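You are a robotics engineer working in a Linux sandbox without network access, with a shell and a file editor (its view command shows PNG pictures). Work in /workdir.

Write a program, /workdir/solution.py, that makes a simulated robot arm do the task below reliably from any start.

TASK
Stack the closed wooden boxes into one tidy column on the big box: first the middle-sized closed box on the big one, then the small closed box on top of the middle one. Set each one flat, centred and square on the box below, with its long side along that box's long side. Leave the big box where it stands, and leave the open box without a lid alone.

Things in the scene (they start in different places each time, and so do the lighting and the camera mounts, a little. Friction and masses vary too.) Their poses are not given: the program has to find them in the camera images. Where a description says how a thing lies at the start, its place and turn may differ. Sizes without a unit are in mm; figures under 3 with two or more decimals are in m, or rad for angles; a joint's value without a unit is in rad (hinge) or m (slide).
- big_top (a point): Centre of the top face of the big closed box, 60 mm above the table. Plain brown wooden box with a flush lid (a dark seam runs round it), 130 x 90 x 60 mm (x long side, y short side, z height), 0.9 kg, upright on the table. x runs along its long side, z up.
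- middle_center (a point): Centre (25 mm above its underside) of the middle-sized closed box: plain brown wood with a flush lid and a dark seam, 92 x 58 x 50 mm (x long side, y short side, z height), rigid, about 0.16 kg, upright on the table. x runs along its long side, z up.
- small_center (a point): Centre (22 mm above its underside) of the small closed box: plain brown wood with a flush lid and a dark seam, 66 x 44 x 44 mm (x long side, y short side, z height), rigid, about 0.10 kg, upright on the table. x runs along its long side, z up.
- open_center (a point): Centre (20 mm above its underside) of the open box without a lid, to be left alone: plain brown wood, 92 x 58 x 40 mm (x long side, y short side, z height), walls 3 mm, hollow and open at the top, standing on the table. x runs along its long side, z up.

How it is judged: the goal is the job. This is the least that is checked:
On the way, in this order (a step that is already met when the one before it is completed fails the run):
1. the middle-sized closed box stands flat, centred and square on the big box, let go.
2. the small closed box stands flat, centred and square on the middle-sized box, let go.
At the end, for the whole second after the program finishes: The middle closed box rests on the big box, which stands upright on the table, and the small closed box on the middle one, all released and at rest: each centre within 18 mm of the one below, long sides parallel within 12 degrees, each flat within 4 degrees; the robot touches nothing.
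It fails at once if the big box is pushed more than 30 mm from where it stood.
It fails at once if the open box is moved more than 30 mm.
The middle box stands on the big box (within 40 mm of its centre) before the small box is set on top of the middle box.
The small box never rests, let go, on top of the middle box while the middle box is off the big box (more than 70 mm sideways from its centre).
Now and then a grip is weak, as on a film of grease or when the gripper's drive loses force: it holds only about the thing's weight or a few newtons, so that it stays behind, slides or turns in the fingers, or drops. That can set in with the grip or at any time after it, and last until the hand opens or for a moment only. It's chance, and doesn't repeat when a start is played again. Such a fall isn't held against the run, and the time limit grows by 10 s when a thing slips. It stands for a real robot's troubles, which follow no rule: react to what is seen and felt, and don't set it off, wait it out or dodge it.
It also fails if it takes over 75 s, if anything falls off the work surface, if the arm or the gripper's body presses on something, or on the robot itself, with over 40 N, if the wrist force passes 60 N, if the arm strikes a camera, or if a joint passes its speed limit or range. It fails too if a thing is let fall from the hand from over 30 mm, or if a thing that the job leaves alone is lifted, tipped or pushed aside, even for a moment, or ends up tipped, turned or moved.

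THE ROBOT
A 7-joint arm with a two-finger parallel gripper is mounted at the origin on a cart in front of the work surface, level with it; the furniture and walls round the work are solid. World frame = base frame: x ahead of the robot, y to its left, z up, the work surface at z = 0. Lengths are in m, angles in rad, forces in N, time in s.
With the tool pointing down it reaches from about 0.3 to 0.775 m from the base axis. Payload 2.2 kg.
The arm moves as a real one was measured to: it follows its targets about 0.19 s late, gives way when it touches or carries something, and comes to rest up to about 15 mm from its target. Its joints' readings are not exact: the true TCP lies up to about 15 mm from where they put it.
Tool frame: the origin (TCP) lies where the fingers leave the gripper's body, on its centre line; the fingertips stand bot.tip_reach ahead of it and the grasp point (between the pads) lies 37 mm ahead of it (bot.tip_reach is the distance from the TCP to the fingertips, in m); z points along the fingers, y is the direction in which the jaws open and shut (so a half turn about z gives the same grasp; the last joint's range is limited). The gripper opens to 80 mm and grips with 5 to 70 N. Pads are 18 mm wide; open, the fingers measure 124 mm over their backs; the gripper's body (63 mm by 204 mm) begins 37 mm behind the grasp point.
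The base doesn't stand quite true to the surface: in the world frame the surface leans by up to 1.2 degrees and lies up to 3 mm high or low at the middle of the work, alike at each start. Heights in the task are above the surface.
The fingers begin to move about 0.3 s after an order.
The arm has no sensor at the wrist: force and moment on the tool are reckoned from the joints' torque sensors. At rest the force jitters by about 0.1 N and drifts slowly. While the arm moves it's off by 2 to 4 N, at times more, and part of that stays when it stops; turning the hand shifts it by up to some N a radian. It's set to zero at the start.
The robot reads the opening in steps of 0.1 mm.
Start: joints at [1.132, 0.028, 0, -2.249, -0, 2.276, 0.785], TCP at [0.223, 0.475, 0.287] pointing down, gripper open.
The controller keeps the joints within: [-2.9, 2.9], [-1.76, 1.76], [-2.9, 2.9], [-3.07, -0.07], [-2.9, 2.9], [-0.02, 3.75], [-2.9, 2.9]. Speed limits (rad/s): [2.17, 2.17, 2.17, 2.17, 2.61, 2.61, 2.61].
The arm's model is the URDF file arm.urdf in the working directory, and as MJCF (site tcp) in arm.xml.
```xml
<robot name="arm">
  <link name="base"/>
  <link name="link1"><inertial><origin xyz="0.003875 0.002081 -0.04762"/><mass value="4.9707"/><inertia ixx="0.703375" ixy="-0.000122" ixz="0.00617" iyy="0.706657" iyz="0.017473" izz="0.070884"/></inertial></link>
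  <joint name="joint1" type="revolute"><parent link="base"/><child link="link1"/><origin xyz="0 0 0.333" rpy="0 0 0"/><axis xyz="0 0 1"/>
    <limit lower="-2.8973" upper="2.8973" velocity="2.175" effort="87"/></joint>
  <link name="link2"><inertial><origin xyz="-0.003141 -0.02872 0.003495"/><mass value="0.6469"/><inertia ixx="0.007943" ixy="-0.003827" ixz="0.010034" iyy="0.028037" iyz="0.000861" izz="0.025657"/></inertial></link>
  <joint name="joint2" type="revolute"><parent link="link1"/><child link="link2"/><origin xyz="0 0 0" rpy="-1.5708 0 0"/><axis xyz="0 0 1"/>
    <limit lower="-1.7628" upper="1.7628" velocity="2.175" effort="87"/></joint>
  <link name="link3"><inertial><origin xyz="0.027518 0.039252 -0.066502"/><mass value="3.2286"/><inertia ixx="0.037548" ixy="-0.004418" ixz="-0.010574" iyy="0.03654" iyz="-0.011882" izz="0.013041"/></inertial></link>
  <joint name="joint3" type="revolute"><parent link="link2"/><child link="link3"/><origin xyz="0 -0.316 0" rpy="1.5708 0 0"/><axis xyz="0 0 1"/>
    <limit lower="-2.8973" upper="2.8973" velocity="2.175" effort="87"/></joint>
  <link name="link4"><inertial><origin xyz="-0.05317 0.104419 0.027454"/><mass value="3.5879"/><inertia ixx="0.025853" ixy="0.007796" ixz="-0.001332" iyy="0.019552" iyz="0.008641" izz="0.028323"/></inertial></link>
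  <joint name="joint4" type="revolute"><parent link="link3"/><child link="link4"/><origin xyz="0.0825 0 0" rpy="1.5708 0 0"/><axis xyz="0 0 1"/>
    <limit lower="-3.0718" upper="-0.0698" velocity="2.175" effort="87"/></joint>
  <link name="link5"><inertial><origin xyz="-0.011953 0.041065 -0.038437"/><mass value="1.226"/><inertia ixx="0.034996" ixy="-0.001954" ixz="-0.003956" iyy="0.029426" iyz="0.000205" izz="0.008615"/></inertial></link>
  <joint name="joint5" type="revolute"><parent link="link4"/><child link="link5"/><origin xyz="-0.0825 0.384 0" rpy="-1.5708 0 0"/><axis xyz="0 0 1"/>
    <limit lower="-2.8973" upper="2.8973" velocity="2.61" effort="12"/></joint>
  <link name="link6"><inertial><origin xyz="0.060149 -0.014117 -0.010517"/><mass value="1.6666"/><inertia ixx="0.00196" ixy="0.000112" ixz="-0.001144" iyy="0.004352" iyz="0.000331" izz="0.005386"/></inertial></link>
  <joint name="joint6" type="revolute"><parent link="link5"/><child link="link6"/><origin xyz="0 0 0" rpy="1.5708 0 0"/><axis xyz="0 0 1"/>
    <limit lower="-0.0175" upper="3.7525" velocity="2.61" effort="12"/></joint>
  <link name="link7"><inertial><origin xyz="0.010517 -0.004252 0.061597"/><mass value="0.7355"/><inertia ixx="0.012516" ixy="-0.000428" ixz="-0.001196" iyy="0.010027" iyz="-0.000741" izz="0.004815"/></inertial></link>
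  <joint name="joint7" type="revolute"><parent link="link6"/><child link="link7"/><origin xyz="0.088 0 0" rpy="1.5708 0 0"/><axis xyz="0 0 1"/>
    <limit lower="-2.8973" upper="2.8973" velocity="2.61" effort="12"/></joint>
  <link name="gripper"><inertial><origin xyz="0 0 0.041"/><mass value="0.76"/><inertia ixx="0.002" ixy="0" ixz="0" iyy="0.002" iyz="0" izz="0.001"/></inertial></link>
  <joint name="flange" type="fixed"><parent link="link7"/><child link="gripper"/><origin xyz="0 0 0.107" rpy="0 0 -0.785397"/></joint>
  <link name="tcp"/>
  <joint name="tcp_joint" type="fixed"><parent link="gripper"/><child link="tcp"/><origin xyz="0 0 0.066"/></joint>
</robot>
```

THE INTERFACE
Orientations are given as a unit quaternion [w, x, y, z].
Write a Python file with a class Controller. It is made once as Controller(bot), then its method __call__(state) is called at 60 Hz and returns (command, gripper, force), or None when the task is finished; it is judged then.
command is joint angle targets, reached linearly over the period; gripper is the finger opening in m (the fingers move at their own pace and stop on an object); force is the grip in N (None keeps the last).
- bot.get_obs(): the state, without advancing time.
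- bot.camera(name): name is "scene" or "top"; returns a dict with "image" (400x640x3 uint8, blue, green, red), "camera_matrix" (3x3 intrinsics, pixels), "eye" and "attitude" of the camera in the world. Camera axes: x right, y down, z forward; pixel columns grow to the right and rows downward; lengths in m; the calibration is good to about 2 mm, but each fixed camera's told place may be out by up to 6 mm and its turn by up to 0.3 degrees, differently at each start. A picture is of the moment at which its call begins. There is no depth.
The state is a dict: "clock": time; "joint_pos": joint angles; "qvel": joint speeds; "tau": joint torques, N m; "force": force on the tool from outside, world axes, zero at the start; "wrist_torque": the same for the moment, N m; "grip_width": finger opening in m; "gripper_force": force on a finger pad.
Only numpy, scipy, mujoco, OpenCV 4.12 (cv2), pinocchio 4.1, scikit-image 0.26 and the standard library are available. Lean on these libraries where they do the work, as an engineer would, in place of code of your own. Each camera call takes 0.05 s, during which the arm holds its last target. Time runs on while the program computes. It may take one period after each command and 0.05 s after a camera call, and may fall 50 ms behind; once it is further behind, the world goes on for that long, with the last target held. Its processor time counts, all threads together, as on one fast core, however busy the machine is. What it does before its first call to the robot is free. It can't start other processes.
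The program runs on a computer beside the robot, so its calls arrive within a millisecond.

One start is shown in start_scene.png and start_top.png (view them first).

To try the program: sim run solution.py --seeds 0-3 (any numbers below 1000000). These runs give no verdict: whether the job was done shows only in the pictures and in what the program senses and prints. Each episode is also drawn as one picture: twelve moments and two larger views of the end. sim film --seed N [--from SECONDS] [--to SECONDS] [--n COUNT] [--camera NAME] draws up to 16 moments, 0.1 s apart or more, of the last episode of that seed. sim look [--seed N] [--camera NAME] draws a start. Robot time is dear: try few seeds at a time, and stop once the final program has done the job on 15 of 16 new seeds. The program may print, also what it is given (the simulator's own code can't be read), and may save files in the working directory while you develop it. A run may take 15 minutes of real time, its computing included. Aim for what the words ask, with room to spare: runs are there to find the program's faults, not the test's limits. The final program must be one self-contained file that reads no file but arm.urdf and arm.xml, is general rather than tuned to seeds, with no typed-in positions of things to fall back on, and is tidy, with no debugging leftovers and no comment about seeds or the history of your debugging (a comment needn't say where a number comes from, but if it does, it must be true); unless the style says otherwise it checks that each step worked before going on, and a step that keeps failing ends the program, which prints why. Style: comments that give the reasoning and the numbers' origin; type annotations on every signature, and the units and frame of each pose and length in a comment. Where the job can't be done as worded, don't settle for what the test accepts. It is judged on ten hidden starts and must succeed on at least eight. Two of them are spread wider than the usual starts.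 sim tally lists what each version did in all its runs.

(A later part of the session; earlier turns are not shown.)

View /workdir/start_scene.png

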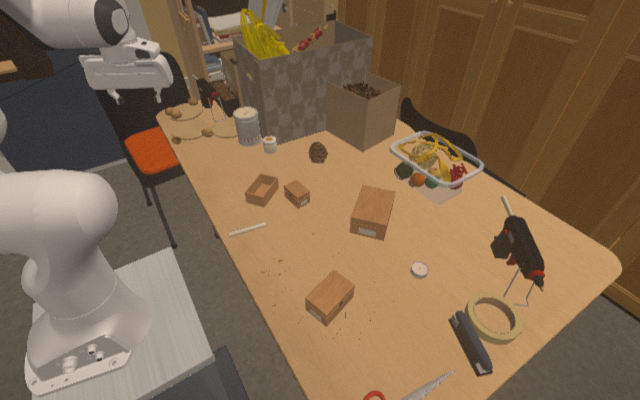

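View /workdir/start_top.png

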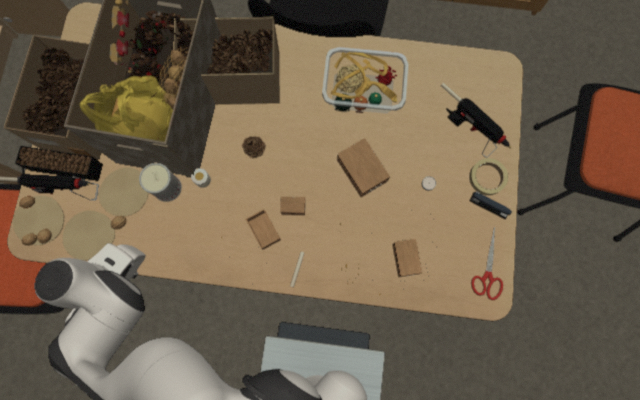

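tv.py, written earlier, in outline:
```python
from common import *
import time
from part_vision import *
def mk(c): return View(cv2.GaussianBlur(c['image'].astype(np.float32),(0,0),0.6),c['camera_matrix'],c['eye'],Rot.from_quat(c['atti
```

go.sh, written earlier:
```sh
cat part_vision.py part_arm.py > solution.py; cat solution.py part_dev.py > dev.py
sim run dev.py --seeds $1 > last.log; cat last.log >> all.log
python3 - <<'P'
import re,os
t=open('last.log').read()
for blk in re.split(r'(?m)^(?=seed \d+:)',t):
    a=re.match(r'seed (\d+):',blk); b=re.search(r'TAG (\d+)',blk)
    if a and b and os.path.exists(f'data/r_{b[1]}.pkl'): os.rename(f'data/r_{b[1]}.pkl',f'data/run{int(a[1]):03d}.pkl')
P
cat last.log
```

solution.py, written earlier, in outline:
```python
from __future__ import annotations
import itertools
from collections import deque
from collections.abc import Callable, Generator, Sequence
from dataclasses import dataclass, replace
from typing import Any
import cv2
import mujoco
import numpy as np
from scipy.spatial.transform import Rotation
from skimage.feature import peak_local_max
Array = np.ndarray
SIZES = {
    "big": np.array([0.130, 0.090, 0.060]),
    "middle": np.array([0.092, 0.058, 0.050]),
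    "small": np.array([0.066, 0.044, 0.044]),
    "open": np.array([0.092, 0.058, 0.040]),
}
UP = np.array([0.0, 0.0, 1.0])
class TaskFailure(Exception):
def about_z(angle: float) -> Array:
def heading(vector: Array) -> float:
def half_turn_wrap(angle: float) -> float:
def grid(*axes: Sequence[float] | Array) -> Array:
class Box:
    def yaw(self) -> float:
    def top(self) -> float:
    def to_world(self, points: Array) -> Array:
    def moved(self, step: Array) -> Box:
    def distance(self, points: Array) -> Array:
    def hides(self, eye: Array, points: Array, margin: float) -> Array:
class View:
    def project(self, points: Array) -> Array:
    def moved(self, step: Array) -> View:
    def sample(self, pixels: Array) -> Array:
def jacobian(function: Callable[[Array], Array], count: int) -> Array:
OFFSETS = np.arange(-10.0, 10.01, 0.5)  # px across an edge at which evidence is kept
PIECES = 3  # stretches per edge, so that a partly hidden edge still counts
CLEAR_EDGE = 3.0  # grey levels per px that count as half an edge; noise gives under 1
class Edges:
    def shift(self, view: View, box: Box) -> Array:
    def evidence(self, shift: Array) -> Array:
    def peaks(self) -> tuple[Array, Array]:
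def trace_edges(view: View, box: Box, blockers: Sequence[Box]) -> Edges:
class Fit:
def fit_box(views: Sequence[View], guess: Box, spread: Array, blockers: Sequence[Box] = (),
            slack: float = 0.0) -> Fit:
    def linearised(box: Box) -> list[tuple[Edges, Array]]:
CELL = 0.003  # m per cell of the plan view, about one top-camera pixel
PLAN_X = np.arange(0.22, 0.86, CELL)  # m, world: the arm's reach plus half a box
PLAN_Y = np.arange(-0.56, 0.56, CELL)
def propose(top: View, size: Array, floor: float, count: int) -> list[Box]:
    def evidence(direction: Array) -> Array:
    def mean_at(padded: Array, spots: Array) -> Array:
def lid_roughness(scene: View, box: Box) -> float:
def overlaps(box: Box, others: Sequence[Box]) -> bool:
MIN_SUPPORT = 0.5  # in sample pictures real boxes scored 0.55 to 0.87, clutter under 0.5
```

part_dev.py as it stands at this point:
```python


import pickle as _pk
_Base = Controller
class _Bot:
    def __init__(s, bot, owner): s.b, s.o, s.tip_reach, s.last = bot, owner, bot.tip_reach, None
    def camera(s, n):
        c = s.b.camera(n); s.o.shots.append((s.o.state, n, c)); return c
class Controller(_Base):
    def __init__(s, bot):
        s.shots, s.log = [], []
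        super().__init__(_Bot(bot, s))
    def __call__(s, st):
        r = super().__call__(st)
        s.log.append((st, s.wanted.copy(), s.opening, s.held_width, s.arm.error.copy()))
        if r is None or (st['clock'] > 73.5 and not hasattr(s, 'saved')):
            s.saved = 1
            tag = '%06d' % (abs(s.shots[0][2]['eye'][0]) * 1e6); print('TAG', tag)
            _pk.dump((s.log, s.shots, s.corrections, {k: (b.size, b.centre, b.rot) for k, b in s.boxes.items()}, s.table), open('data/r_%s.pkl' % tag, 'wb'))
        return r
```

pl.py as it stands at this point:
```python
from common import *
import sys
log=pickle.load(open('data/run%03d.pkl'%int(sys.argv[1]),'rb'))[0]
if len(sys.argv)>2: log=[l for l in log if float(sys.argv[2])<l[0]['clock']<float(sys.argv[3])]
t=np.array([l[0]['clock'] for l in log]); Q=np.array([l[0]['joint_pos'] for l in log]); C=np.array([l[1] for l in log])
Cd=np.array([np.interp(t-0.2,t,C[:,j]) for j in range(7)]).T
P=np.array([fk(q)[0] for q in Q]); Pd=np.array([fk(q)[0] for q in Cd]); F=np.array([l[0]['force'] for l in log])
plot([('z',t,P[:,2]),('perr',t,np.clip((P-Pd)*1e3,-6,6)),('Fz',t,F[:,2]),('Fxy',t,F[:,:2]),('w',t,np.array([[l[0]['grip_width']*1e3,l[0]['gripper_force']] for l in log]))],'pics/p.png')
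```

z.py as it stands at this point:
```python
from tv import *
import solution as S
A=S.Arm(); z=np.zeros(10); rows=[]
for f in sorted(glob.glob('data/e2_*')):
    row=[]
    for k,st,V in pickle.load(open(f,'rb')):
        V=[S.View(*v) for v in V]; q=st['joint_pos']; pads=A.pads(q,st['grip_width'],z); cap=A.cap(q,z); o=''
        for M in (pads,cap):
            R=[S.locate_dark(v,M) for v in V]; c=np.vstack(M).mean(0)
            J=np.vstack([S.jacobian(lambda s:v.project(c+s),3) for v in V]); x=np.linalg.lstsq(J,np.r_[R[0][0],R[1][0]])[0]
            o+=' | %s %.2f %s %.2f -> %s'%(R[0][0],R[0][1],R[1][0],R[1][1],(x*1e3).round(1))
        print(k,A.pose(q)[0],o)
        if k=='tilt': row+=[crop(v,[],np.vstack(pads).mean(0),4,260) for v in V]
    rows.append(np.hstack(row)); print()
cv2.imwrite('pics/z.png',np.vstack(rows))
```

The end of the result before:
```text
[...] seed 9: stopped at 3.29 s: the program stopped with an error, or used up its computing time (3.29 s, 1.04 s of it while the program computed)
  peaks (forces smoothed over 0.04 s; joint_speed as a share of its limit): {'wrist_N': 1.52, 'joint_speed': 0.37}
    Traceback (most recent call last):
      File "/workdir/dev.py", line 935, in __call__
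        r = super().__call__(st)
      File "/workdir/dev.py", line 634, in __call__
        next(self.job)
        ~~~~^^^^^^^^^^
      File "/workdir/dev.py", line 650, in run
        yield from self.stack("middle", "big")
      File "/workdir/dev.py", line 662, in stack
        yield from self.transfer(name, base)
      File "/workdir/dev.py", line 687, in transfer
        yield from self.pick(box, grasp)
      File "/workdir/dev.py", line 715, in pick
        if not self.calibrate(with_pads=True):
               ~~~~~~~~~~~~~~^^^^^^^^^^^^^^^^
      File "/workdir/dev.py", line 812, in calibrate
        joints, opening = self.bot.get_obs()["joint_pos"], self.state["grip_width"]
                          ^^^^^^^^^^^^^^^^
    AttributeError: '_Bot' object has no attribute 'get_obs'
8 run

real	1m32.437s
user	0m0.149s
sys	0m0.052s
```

```bash
cd /workdir; sed -i 's/^    def camera(s, n):/    def get_obs(s): return s.b.get_obs()\n&/' part_dev.py; time bash go.sh 2-9 | grep -v -e drawn -e printed -e TAG -e 'box at x'
```

```text
seed 2: ran (34.22 s, 1.53 s of it while the program computed)
  peaks (forces smoothed over 0.04 s; joint_speed as a share of its limit): {'wrist_N': 6.73, 'joint_speed': 0.59}
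      4.6 s  calib True [ 0.3  3.  -2. ] [-2.1 10.8  6.  -6.2 20.4  2.   0.   0.4  1.5 -1.3]
     10.7 s  calib True [ 0.3  0.5 -0.5] [-1.4 11.1  5.9 -6.2 20.2  2.   0.   0.7  1.6 -1.6]
     13.3 s  touch dz -0.6 fit [-0.2  0.2 -0. ] believed [ 0.2 -0.2  0. ] 0.1/-0.1 sup 0.87 n 13
     17.5 s  survey 0.74 [ 0.691 -0.136  0.083]
     17.7 s  middle box is 0.4 mm and 0.3 deg off the big box
     20.1 s  calib True [-0.1  0.5  1. ] [-1.4 10.8  5.8 -5.6 20.1  1.9 -0.   0.2  2.2 -0.9]
     26.2 s  calib True [0.1 0.  0. ] [-1.4 10.8  5.9 -5.7 20.1  1.8 -0.   0.3  2.1 -0.8]
     28.6 s  touch dz 0.5 fit [ 0.4 -0.  -0. ] believed [ 0.6 -0.4  0. ] -0.5/-0.0 sup 0.86 n 13
     32.7 s  survey 0.76 [ 0.691 -0.136  0.13 ]
     32.9 s  small box is 0.5 mm and 0.5 deg off the middle box
     32.9 s  done: the column stands
seed 3: ran (38.71 s, 2.44 s of it while the program computed)
  peaks (forces smoothed over 0.04 s; joint_speed as a share of its limit): {'wrist_N': 6.41, 'joint_speed': 0.64}
      4.9 s  calib True [-1.1  1.5 -2.7] [-2.8 11.3  5.5 -6.7 20.5  1.6  0.  -0.1  0.9 -1.7]
     10.5 s  calib True [ 0.2  0.6 -0.4] [-2.1 11.4  5.6 -6.8 20.4  1.5  0.   0.2  1.  -1.9]
     13.1 s  touch dz -0.4 fit [ 1.   1.4 -0. ] believed [-0.   0.2  0. ] -0.0/-0.0 sup 0.87 n 13
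     16.9 s  survey 0.63 [0.675 0.009 0.082]
     17.1 s  middle box is 1.0 mm and 0.5 deg off the big box
     20.7 s  calib True [0.1 0.1 0.5] [-2.1 11.   5.6 -6.8 20.8  1.9  0.   0.2  1.2 -1.7]
     28.4 s  calib True [ 0.   0.1 -0.1] [-2.  11.   5.6 -6.8 20.8  1.9  0.   0.2  1.2 -1.8]
     31.0 s  touch dz -0.1 fit [2.6 1.6 0. ] believed [ 1.1 -0.4  0. ] 1.3/0.1 sup 0.86 n 11
     33.6 s  touch dz 0.2 fit [-1.   0.9 -0. ] believed [-1.5  0.4  0. ] 0.2/-0.1 sup 0.85 n 11
     37.2 s  survey 0.68 [0.672 0.009 0.129]
     37.4 s  small box is 2.8 mm and 0.8 deg off the middle box
     37.4 s  done: the column stands
seed 4: ran (70.36 s, 1.57 s of it while the program computed)
  peaks (forces smoothed over 0.04 s; joint_speed as a share of its limit): {'wrist_N': 9.34, 'joint_speed': 0.66}
      3.9 s  calib True [-3.6  2.5 -2. ] [-2.  10.8  6.3 -7.2 20.5  1.8 -0.  -2.2  1.2 -1. ]
     10.2 s  calib True [-0.1  0.2 -0.3] [-2.  10.8  6.1 -6.9 20.5  2.4  0.  -2.6  1.5 -1.5]
     12.3 s  touch dz 0.6 fit [1.1 1.4 0. ] believed [-0.8 -0.1  0. ] 0.5/-0.0 sup 0.77 n 12
     16.0 s  survey 0.69 [0.655 0.005 0.082]
     16.2 s  middle box is 0.4 mm and 0.1 deg off the big box
     18.5 s  calib True [-0.4  0.3  0.3] [-2.3 10.6  5.7 -7.2 20.5  2.4  0.  -2.9  2.2 -1.2]
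     24.2 s  calib True [-0.1  0.  -0. ] [-2.3 10.6  5.7 -7.1 20.5  2.5  0.  -3.   2.2 -1.3]
     26.8 s  touch dz -1.0 fit [6.3 6.  0. ] believed [ 0.6 -0.   0. ] -0.6/-0.1 sup 0.74 n 9
     29.4 s  touch dz 0.2 fit [2.2 4.6 0. ] believed [-1.1  0.3  0. ] -1.2/-0.1 sup 0.66 n 9
     31.9 s  touch dz -0.1 fit [-0.5  1.4  0. ] believed [-1.5  0.   0. ] -1.6/-0.2 sup 0.63 n 9
     35.6 s  survey 0.67 [ 0.646 -0.005  0.128]
     35.8 s  small box is 15.5 mm and 0.1 deg off the middle box
     38.4 s  calib True [ 0.3 -0.2  0.7] [-2.1  9.8  5.6 -7.  20.   2.9 -0.  -2.9  2.  -1.1]
     43.7 s  calib True [-0.1 -0.  -0. ] [-2.1  9.8  5.5 -6.9 19.9  3.  -0.  -3.1  2.  -1.2]
     46.2 s  touch dz -12.6 fit [1.7 2.6 0. ] believed [ 0.8 -0.1  0. ] 0.2/-0.0 sup 0.75 n 9
     48.8 s  touch dz -0.0 fit [2.9 5.2 0. ] believed [-0.5  0.1  0. ] -1.2/0.0 sup 0.73 n 9
     51.4 s  touch dz 0.0 fit [1.1 1.6 0. ] believed [-0.2 -0.1  0. ] -0.2/-0.2 sup 0.70 n 9
     55.1 s  survey 0.67 [ 0.648 -0.003  0.129]
     55.3 s  small box is 11.3 mm and 1.1 deg off the middle box
     57.9 s  calib True [-0.2 -0.  -0. ] [-2.1  9.7  5.5 -6.8 19.9  3.1 -0.  -3.4  2.  -1.3]
     63.2 s  calib True [-0.1 -0.  -0. ] [-2.1  9.7  5.5 -6.7 19.8  3.2 -0.  -3.5  2.  -1.4]
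     65.2 s  touch dz 13.2 fit [-0.4  2.4  0. ] believed [-1.1  0.2  0. ] 0.3/-0.1 sup 0.76 n 12
     68.8 s  survey 0.69 [0.653 0.007 0.129]
     69.0 s  small box is 2.0 mm and 0.9 deg off the middle box
     69.0 s  done: the column stands
seed 5: stopped at 75.00 s: out of time (75.0 s, 1.93 s of it while the program computed)
  peaks (forces smoothed over 0.04 s; joint_speed as a share of its limit): {'wrist_N': 9.86, 'joint_speed': 0.69}
      5.2 s  calib True [ 0.4  2.  -1.9] [-2.5 10.5  5.5 -5.9 20.4  2.8  0.  -0.1  1.1 -1.6]
     10.8 s  calib True [-0.2  0.   0. ] [-2.4 10.3  5.6 -5.9 20.4  2.9  0.  -0.3  1.  -1.7]
     13.0 s  touch dz -1.5 fit [2.7 5.7 0. ] believed [-0.  -0.7  0. ] 1.1/-0.0 sup 0.74 n 9
     15.6 s  touch dz -0.0 fit [1.2 3.5 0. ] believed [-0.2  0.4  0. ] 0.6/0.0 sup 0.65 n 9
     18.1 s  touch dz 0.1 fit [-0.6  2.2  0. ] believed [-1.8 -0.2  0. ] -0.0/0.1 sup 0.64 n 9
     21.6 s  survey 0.56 [0.526 0.05  0.082]
     21.8 s  middle box is 11.0 mm and 0.6 deg off the big box
     24.0 s  calib True [0.  0.1 0.8] [-2.6 10.1  5.2 -5.5 20.2  3.1  0.  -0.5  1.4 -1.1]
     28.6 s  calib True [-0.1  0.   0. ] [-2.6 10.1  5.2 -5.5 20.2  3.2  0.  -0.6  1.4 -1.1]
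     31.0 s  touch dz 0.4 fit [0.9 1.  0. ] believed [ 0.3 -0.4  0. ] 0.6/-0.1 sup 0.74 n 12
     34.4 s  survey 0.63 [0.533 0.058 0.082]
     34.6 s  middle box is 0.6 mm and 0.1 deg off the big box
     36.6 s  calib True [ 0.4 -0.3  0.1] [-2.8  9.6  4.9 -6.1 20.3  3.5  0.  -0.2  1.4 -1. ]
     43.5 s  calib True [-0.1  0.  -0.1] [-2.9  9.5  4.8 -6.1 20.3  3.7  0.  -0.4  1.4 -1.2]
     45.4 s  touch dz 0.4 fit [3.5 6.4 0. ] believed [0.8 0.5 0. ] 1.3/-0.0 sup 0.72 n 9
     48.0 s  touch dz 0.0 fit [-0.1  1.8  0. ] believed [-1.1  0.1  0. ] -0.0/-0.0 sup 0.67 n 9
     51.2 s  survey 0.56 [0.528 0.052 0.13 ]
     51.5 s  small box is 7.9 mm and 0.3 deg off the middle box
     54.0 s  calib True [-0.3  0.2  0.3] [-2.9  9.3  4.7 -6.2 20.5  3.6  0.  -0.7  1.7 -1. ]
     58.5 s  calib True [-0.1 -0.  -0. ] [-2.9  9.2  4.7 -6.1 20.4  3.7  0.  -0.8  1.7 -1. ]
     60.5 s  touch dz 1.6 fit [4.7 6.6 0. ] believed [ 0.7 -0.3  0. ] 0.4/0.0 sup 0.71 n 9
     63.0 s  touch dz -0.0 fit [1.7 5.8 0. ] believed [-1.   0.8  0. ] -0.6/-0.1 sup 0.66 n 9
     65.5 s  touch dz 0.0 fit [-2.  -1.4 -0. ] believed [-1.4 -0.2  0. ] -0.3/-0.0 sup 0.65 n 9
     68.8 s  survey 0.61 [0.526 0.047 0.128]
     69.0 s  small box is 18.8 mm and 0.9 deg off the middle box
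     71.3 s  calib True [-0.3  0.2  0.3] [-2.9  9.1  4.6 -6.2 20.5  3.6  0.  -1.   1.9 -0.8]
seed 6: ran (41.41 s, 0.92 s of it while the program computed)
  peaks (forces smoothed over 0.04 s; joint_speed as a share of its limit): {'wrist_N': 6.59, 'joint_speed': 0.77}
      4.0 s  calib True [0.5 3.7 0.7] [-2.1  9.1  6.5 -5.9 21.   2.6  0.  -0.5  2.6  0.3]
      7.3 s  middle box: it slipped out of the fingers
     11.7 s  survey 0.71 [ 0.391 -0.244  0.023]
     12.0 s  middle box is 285.9 mm and 80.4 deg off the big box
     15.0 s  calib True [ 0.  -0.2 -0.2] [-2.1  8.8  6.5 -5.6 21.   3.2  0.  -0.7  2.6 -0.1]
     19.8 s  calib True [-0.2  0.3 -0.1] [-1.7  8.8  6.9 -5.4 20.9  3.4  0.  -1.1  2.4 -0.3]
     21.8 s  touch dz 0.1 fit [-2.7 -1.2  0. ] believed [-0.4  0.   0. ] -0.2/-0.1 sup 0.80 n 12
     25.5 s  survey 0.62 [ 0.594 -0.043  0.085]
     25.7 s  middle box is 1.6 mm and 0.6 deg off the big box
     28.1 s  calib True [-0.6 -0.1 -0.9] [-1.2  8.6  7.7 -6.2 21.1  3.3  0.  -1.4  1.6 -1. ]
     34.4 s  calib True [ 0.1  0.1 -0.1] [-1.1  8.7  7.7 -6.3 21.1  3.2  0.  -1.3  1.7 -1. ]
     36.3 s  touch dz -1.1 fit [0.1 0.4 0. ] believed [-0.  -0.2  0. ] 1.0/-0.1 sup 0.83 n 6
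     39.9 s  survey 0.63 [ 0.594 -0.044  0.132]
     40.1 s  small box is 0.7 mm and 0.2 deg off the middle box
     40.1 s  done: the column stands
seed 7: ran (35.13 s, 0.77 s of it while the program computed)
  peaks (forces smoothed over 0.04 s; joint_speed as a share of its limit): {'wrist_N': 7.1, 'joint_speed': 0.65}
      3.5 s  calib True [-2.5  2.5 -1.9] [-2.7 10.5  5.7 -7.1 20.7  2.3  0.  -2.   1.5 -1.2]
      8.8 s  calib True [-0.1  0.7 -0.3] [-1.9 10.6  6.  -6.6 20.5  2.6  0.  -2.2  1.4 -1.7]
     10.9 s  touch dz -0.3 fit [1.8 1.7 0. ] believed [-0.7 -0.6  0. ] 0.2/-0.2 sup 0.84 n 15
     14.5 s  survey 0.67 [0.646 0.067 0.081]
     14.7 s  middle box is 0.5 mm and 0.0 deg off the big box
     17.7 s  calib True [ 0.2 -0.3  0.4] [-1.9 10.1  6.  -6.3 20.4  3.2  0.  -2.4  1.3 -1.8]
     24.8 s  calib True [ 0.   0.1 -0.1] [-1.7 10.1  5.9 -6.2 20.4  3.2  0.  -2.4  1.3 -1.8]
     27.4 s  touch dz -1.3 fit [3.3 2.4 0. ] believed [1.2 0.2 0. ] 0.6/0.0 sup 0.62 n 12
     30.1 s  touch dz 0.2 fit [-0.8  1.9  0. ] believed [-1.2  0.4  0. ] 1.1/0.0 sup 0.81 n 9
     33.5 s  survey 0.66 [0.644 0.066 0.129]
     33.8 s  small box is 2.2 mm and 0.4 deg off the middle box
     33.8 s  done: the column stands
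seed 8: ran (34.92 s, 1.1 s of it while the program computed)
  peaks (forces smoothed over 0.04 s; joint_speed as a share of its limit): {'wrist_N': 7.46, 'joint_speed': 0.75}
      4.3 s  calib True [ 1.3 -1.6 -0.1] [-3.9  9.6  4.5 -4.7 20.9  2.5  0.   0.8 -1.  -0.6]
     10.2 s  calib True [ 0.3  0.1 -0. ] [-3.7  9.7  4.  -4.5 20.6  2.2  0.   1.1 -0.6 -0.6]
     12.6 s  touch dz 1.9 fit [ 2.1  0.8 -0. ] believed [ 0.4 -0.5  0. ] 0.2/-0.1 sup 0.86 n 14
     16.3 s  survey 0.70 [0.692 0.043 0.081]
     16.5 s  middle box is 1.7 mm and 0.4 deg off the big box
     18.9 s  calib True [-0.8 -0.1 -1.4] [-3.  10.   5.1 -5.7 20.9  1.5  0.   1.  -1.6 -1.4]
     24.8 s  calib True [ 0.3  0.1 -0. ] [-2.8 10.   4.8 -5.9 20.8  1.1  0.   1.4 -1.4 -1.3]
     27.2 s  touch dz 0.8 fit [ 3.   1.5 -0. ] believed [ 0.2 -0.2  0. ] 0.9/-0.1 sup 0.86 n 13
     29.7 s  touch dz 0.1 fit [-1.3  0.6 -0. ] believed [-1.5  0.1  0. ] 0.9/0.2 sup 0.87 n 13
     33.3 s  survey 0.65 [0.689 0.042 0.129]
     33.5 s  small box is 3.2 mm and 0.3 deg off the middle box
     33.5 s  done: the column stands
seed 9: ran (37.6 s, 1.0 s of it while the program computed)
  peaks (forces smoothed over 0.04 s; joint_speed as a share of its limit): {'wrist_N': 8.34, 'joint_speed': 0.66}
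      3.2 s  calib True [-1.   3.3  1.1] [-2.1  9.5  6.5 -5.5 21.2  1.4 -0.  -0.1  1.5  0.8]
      9.3 s  calib True [ 0.1  0.6 -0.4] [-2.   9.6  6.4 -5.6 21.1  1.8 -0.  -0.   2.   0.4]
     11.7 s  touch dz 1.4 fit [0.  2.3 0. ] believed [-0.5  0.4  0. ] 0.6/-0.1 sup 0.68 n 16
     15.6 s  survey 0.69 [ 0.68  -0.039  0.084]
     15.8 s  middle box is 1.5 mm and 0.4 deg off the big box
     19.1 s  calib True [-0.8 -0.8 -1.1] [-2.2  9.9  5.3 -4.9 19.7  1.8  0.  -0.5  2.1 -0.8]
     26.9 s  calib True [ 0.3  0.2 -0.1] [-1.8 10.2  5.  -4.7 19.2  1.6  0.  -0.2  2.4 -0.8]
     29.6 s  touch dz -2.8 fit [5.  3.4 0. ] believed [ 1.  -0.4  0. ] 1.8/0.1 sup 0.60 n 9
     32.3 s  touch dz -0.0 fit [-0.3  1.8  0. ] believed [-1.2  0.2  0. ] -0.0/-0.1 sup 0.57 n 9
     36.1 s  survey 0.67 [ 0.676 -0.041  0.131]
     36.3 s  small box is 4.3 mm and 1.8 deg off the middle box
     36.3 s  done: the column stands
8 run

real	4m37.968s
user	0m0.111s
sys	0m0.030s
```

```bash
cd /workdir; cat > touch.py <<'E'
from tv import *
import solution as S, sys
A=S.Arm()
def load(seed):
    log,shots,cor,boxes,table=pickle.load(open('data/run%03d.pkl'%seed,'rb'))
    G=[]
    for st,n,c in shots:
        if G and G[-1][0]['clock']==st['clock'] and G[-1][1]==n: G[-1][2].append(c)
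        else: G.append((st,n,[c]))
    out=[]
    for st,n,cs in G:
        c=cs[0]; v=S.View(cv2.GaussianBlur(np.mean([x['image'] for x in cs],0,dtype=np.float32),(0,0),.6),c['camera_matrix'],c['eye'],Rot.from_quat(c['attitude'],scalar_first=True).as_matrix()).moved(cor[n])
        L=[l for l in log if l[0]['clock']==st['clock']][0]
        out.append((st,n,len(cs),v,L))
    return out,{k:S.Box(*b) for k,b in boxes.items()},table
if __name__=='__main__':
  ims=[]
  for seed in map(int,sys.argv[1:]):
    G,B,_=load(seed); k=0
    for st,n,c,v,L in G:
        if n=='scene' and c==2 and st['gripper_force']>5 and k<4:
            A.error=L[4]; p,R=A.pose(st['joint_pos']); size=S.SIZES['middle' if abs(st['grip_width']-.058)<.004 else 'small']
            base=B['big'] if size[0]>.09 else B['middle']; b=S.Box(size,np.r_[p[:2],base.top+size[2]/2],base.rot)
            im=crop(v,[b],b.centre,6,450); E=S.trace_edges(v,b,[B['big'],*S.hand_parts(p,R,st['grip_width'])]); c0=v.project(b.centre)
            for u in E.pixel: cv2.circle(im,tuple(np.round((u-c0)*6+225).astype(int)),2,(0,0,255),-1)
            cv2.putText(im,'%d %.1f'%(seed,st['clock']),(5,15),0,.5,(0,255,255)); ims.append(im); k+=1
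  while len(ims)%4: ims.append(ims[0]*0)
  cv2.imwrite('pics/z.png',np.vstack([np.hstack(ims[i:i+4]) for i in range(0,len(ims),4)]))
E
python3 touch.py 4 5 9 3; python3 pl.py 4 38 68
```

View /workdir/pics/z.png

View /workdir/pics/p.png

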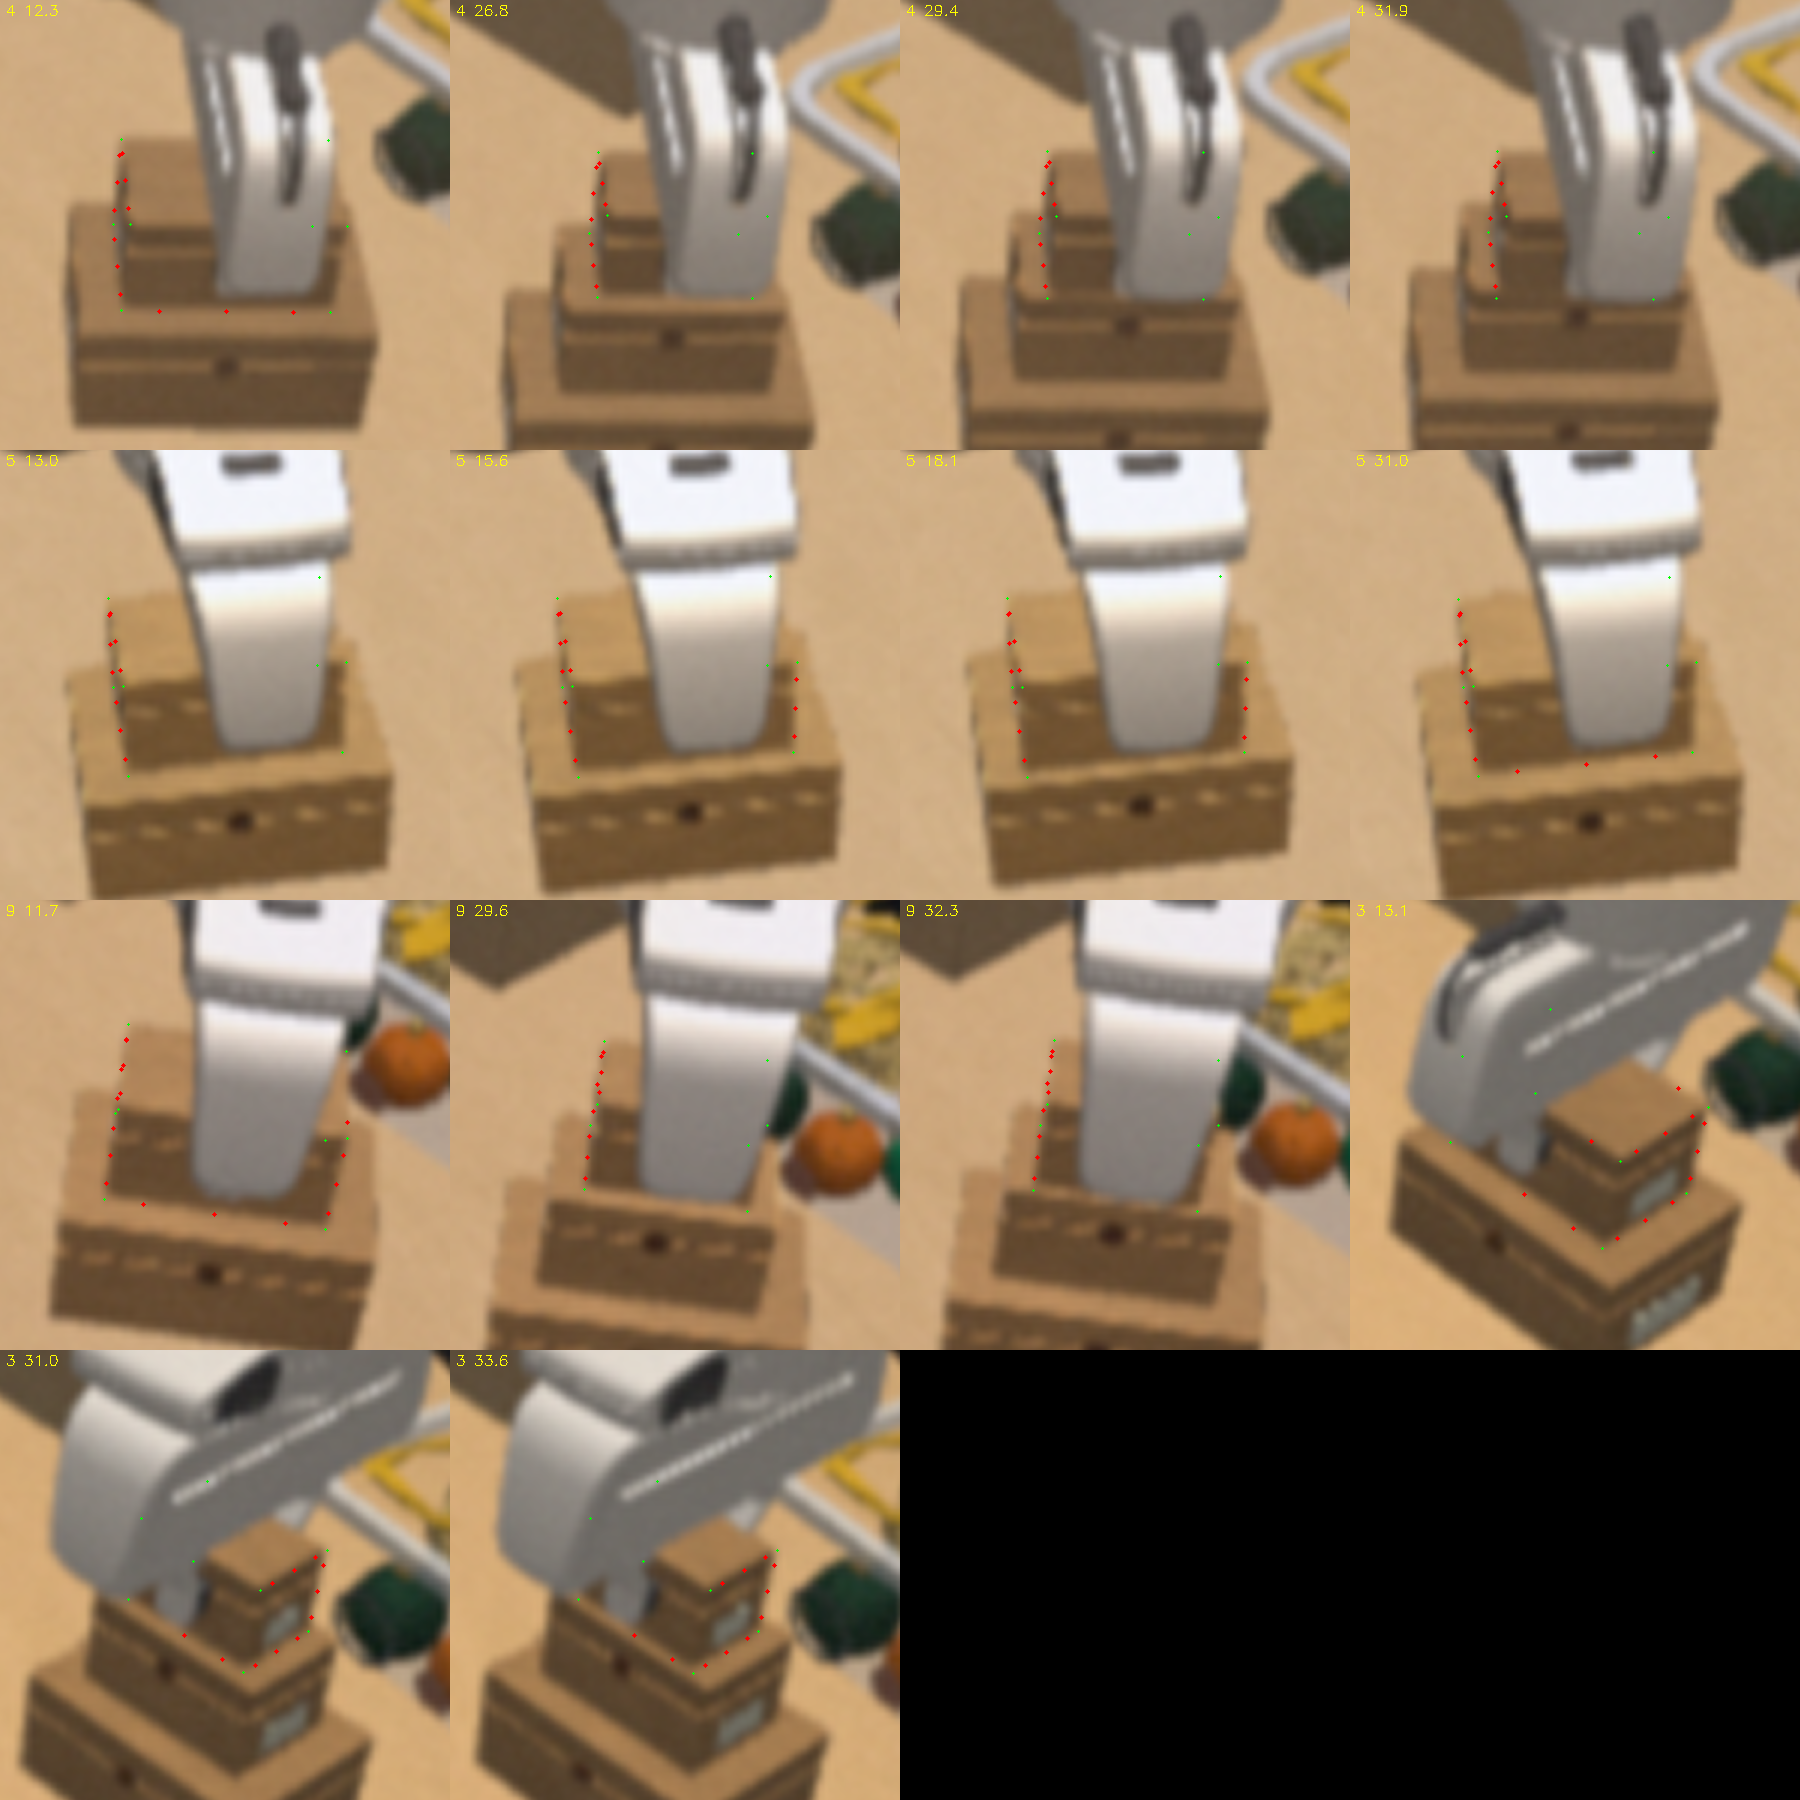

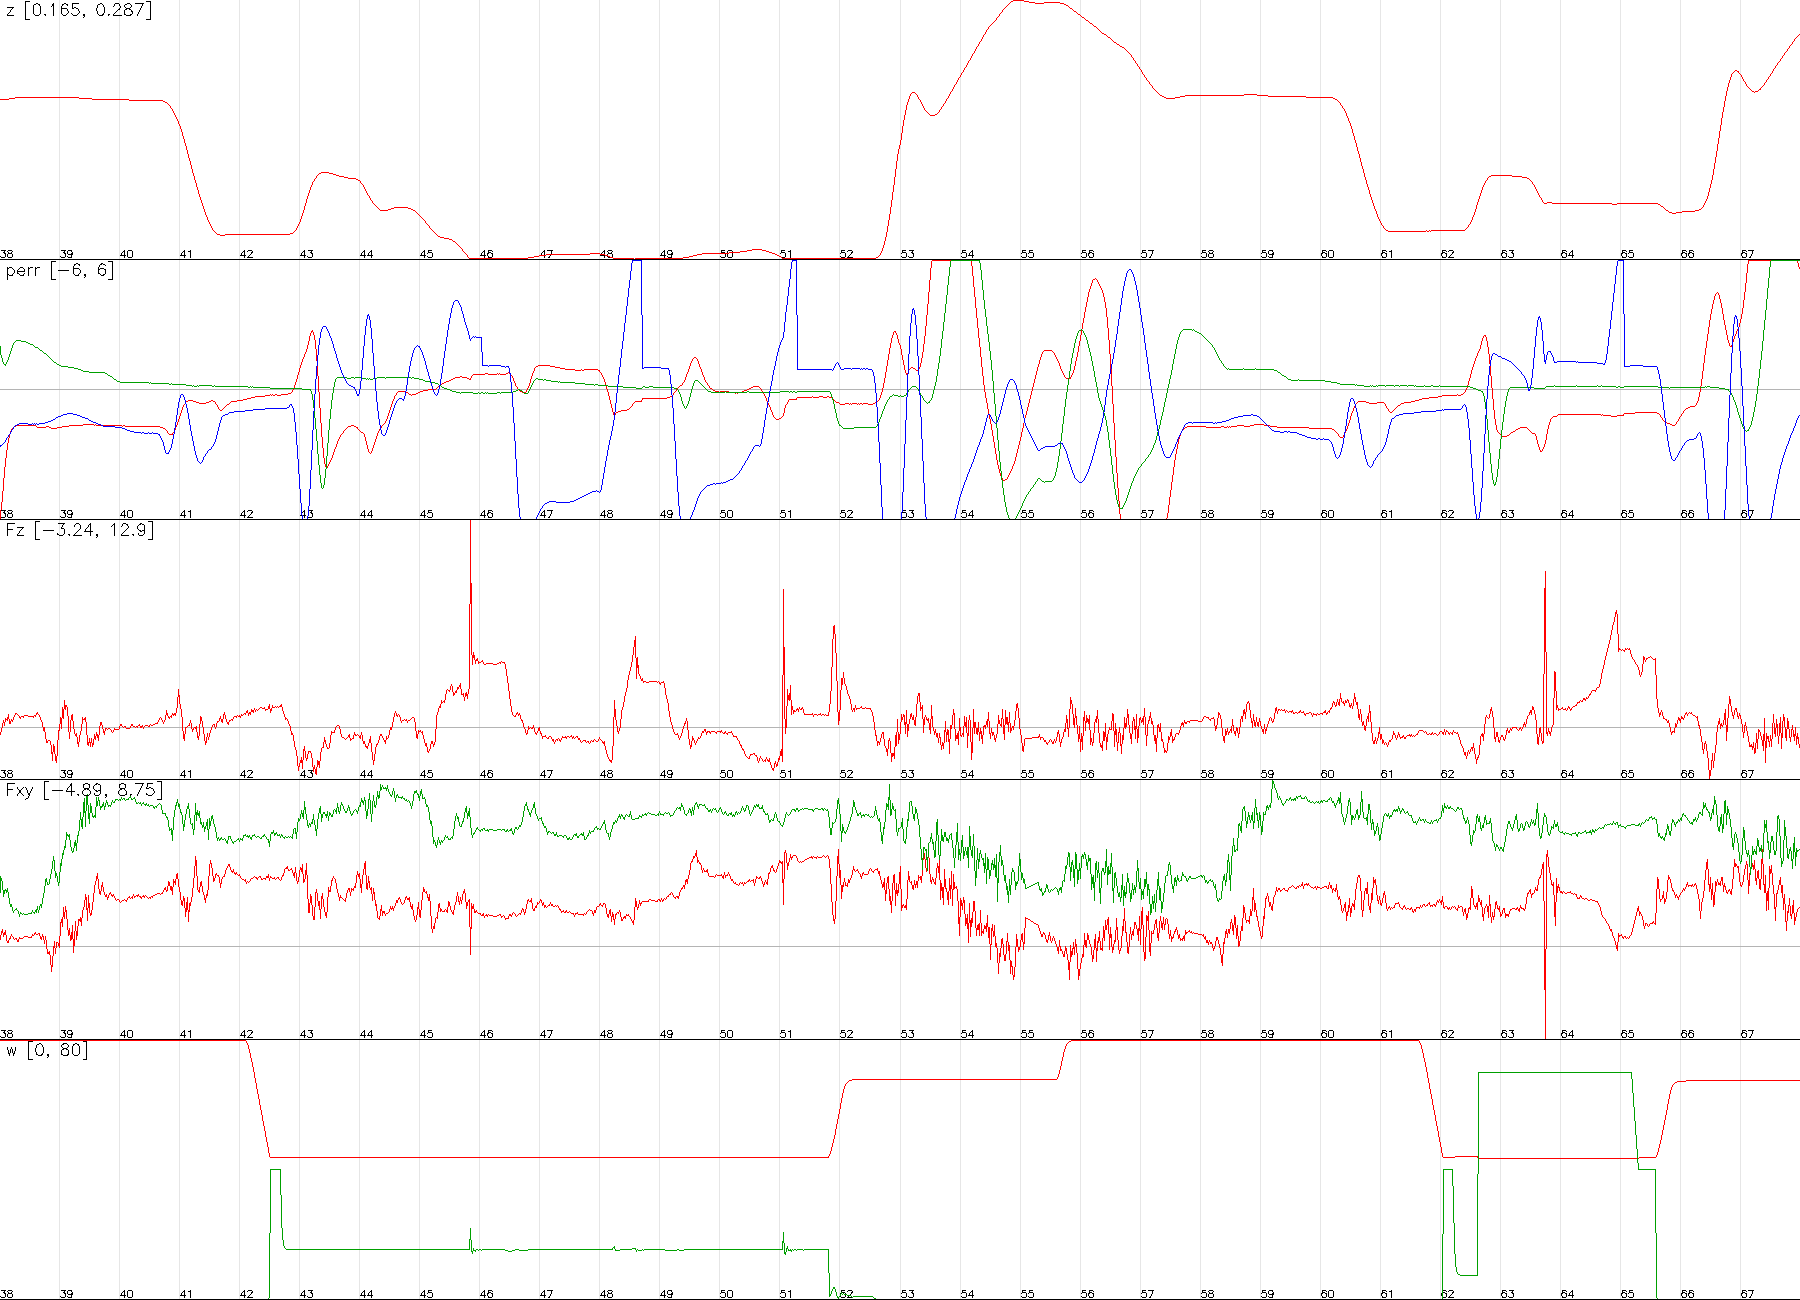

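```bash
cd /workdir; cat solution.py > exp3.py; cat >> exp3.py <<'E'

_B=Controller
class Controller(_B):
    def run(s):
        s.wanted=s.state['joint_pos'].copy(); s.opening=0.0; yield
        for name,p,lo in (('cone',[.662,.277],.03),('tealight',[.628,-.228],.014)):
            yield from s.move((np.r_[p,.1],0.0)); yield from s.wait(.6)
            hit=yield from s.lower(np.r_[p,lo],0.0,.04,4.); print(name,hit,s.hand()[0])
            yield from s.move((np.r_[p,.17],0.0))
E
sim run exp3.py --seeds 1
cat > surv.py <<'E'
from touch import *
near=np.array([.012,.012,.003,.15])
for seed in map(int,sys.argv[1:]):
    G,B,table=load(seed); pairs=[(G[i][0]['clock'],[G[i][3],G[i+1][3]]) for i in range(len(G)-1) if G[i][1]=='top' and G[i][2]==2]
    o=''
    for t,V in pairs:
        o+=' || %.0f'%t
        for n,base in(('middle','big'),('small','middle')):
            oth=[B['big']]+([B['middle']] if n=='small' else [])
            f=S.fit_box(V,S.resting_on(B[base],S.SIZES[n]),near,oth); f=S.fit_box(V,f.box,near/3,oth)
            e=[S.trace_edges(v,f.box,oth) for v in V]
            o+=' %s %s r%.2f'%(n[0],np.array([x.evidence(np.zeros(len(x.local))).mean() for x in e]),S.lid_roughness(V[1],f.box))
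    print(seed,o)
E
python3 surv.py 0 1 2 3 4 5 6 7 8 9
```

```text
seed 1: ran (11.18 s)
  peaks (forces smoothed over 0.04 s; joint_speed as a share of its limit): {'wrist_N': 9.82, 'joint_speed': 0.47}
  printed:
    cone True [0.65967578 0.27692494 0.06355104]
    tealight True [ 0.62609153 -0.22686577  0.02718493]
seed 1 drawn, picture: /workdir/pics/film_45_1.png
1 run
0  || 0 m [0.21 0.28] r0.09 s [0.3  0.16] r0.01 || 12 m [0.28 0.29] r0.08 s [0.3  0.16] r0.01 || 29 m [0.76 0.75] r0.02 s [0.31 0.34] r0.01 || 47 m [0.72 0.69] r0.15 s [0.77 0.77] r0.01
1  || 0 m [0.47 0.28] r0.08 s [0.3  0.15] r0.08 || 18 m [0.77 0.82] r0.02 s [0.53 0.27] r0.19 || 37 m [0.74 0.78] r0.12 s [0.72 0.84] r0.02
2  || 0 m [0.33 0.24] r0.12 s [0.21 0.35] r0.42 || 17 m [0.77 0.78] r0.02 s [0.24 0.53] r0.37 || 33 m [0.71 0.72] r0.20 s [0.79 0.79] r0.01
3  || 0 m [0.43 0.25] r0.14 s [0.19 0.13] r0.01 || 17 m [0.67 0.87] r0.02 s [0.37 0.28] r0.08 || 37 m [0.64 0.83] r0.18 s [0.7  0.86] r0.01
4  || 0 m [0.34 0.23] r0.01 s [0.33 0.07] r0.00 || 16 m [0.71 0.81] r0.01 s [0.46 0.23] r0.02 || 36 m [0.7  0.71] r0.13 s [0.69 0.7 ] r0.02 || 55 m [0.71 0.74] r0.12 s [0.71 0.71] r0.02 || 69 m [0.72 0.79] r0.13 s [0.73 0.81] r0.02
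5  || 0 m [0.28 0.19] r0.01 s [0.28 0.12] r0.30 || 22 m [0.59 0.76] r0.01 s [0.37 0.23] r0.10 || 34 m [0.66 0.79] r0.01 s [0.43 0.29] r0.02 || 51 m [0.61 0.76] r0.14 s [0.59 0.69] r0.02 || 69 m [0.64 0.69] r0.16 s [0.64 0.68] r0.01
6  || 0 m [0.22 0.24] r0.08 s [0.42 0.08] r0.01 || 12 m [0.21 0.22] r0.06 s [0.42 0.08] r0.01 || 26 m [0.65 0.79] r0.02 s [0.4  0.17] r0.07 || 40 m [0.65 0.8 ] r0.13 s [0.66 0.83] r0.02
7  || 0 m [0.18 0.3 ] r0.01 s [0.49 0.22] r0.24 || 15 m [0.7  0.84] r0.01 s [0.51 0.39] r0.13 || 34 m [0.7  0.79] r0.13 s [0.69 0.82] r0.02
8  || 0 m [0.46 0.17] r0.13 s [0.36 0.21] r0.01 || 16 m [0.72 0.87] r0.01 s [0.36 0.29] r0.10 || 33 m [0.68 0.81] r0.16 s [0.67 0.87] r0.01
9  || 0 m [0.29 0.3 ] r0.23 s [0.33 0.21] r0.39 || 16 m [0.74 0.72] r0.02 s [0.52 0.17] r0.47 || 36 m [0.73 0.69] r0.15 s [0.7  0.83] r0.02
```

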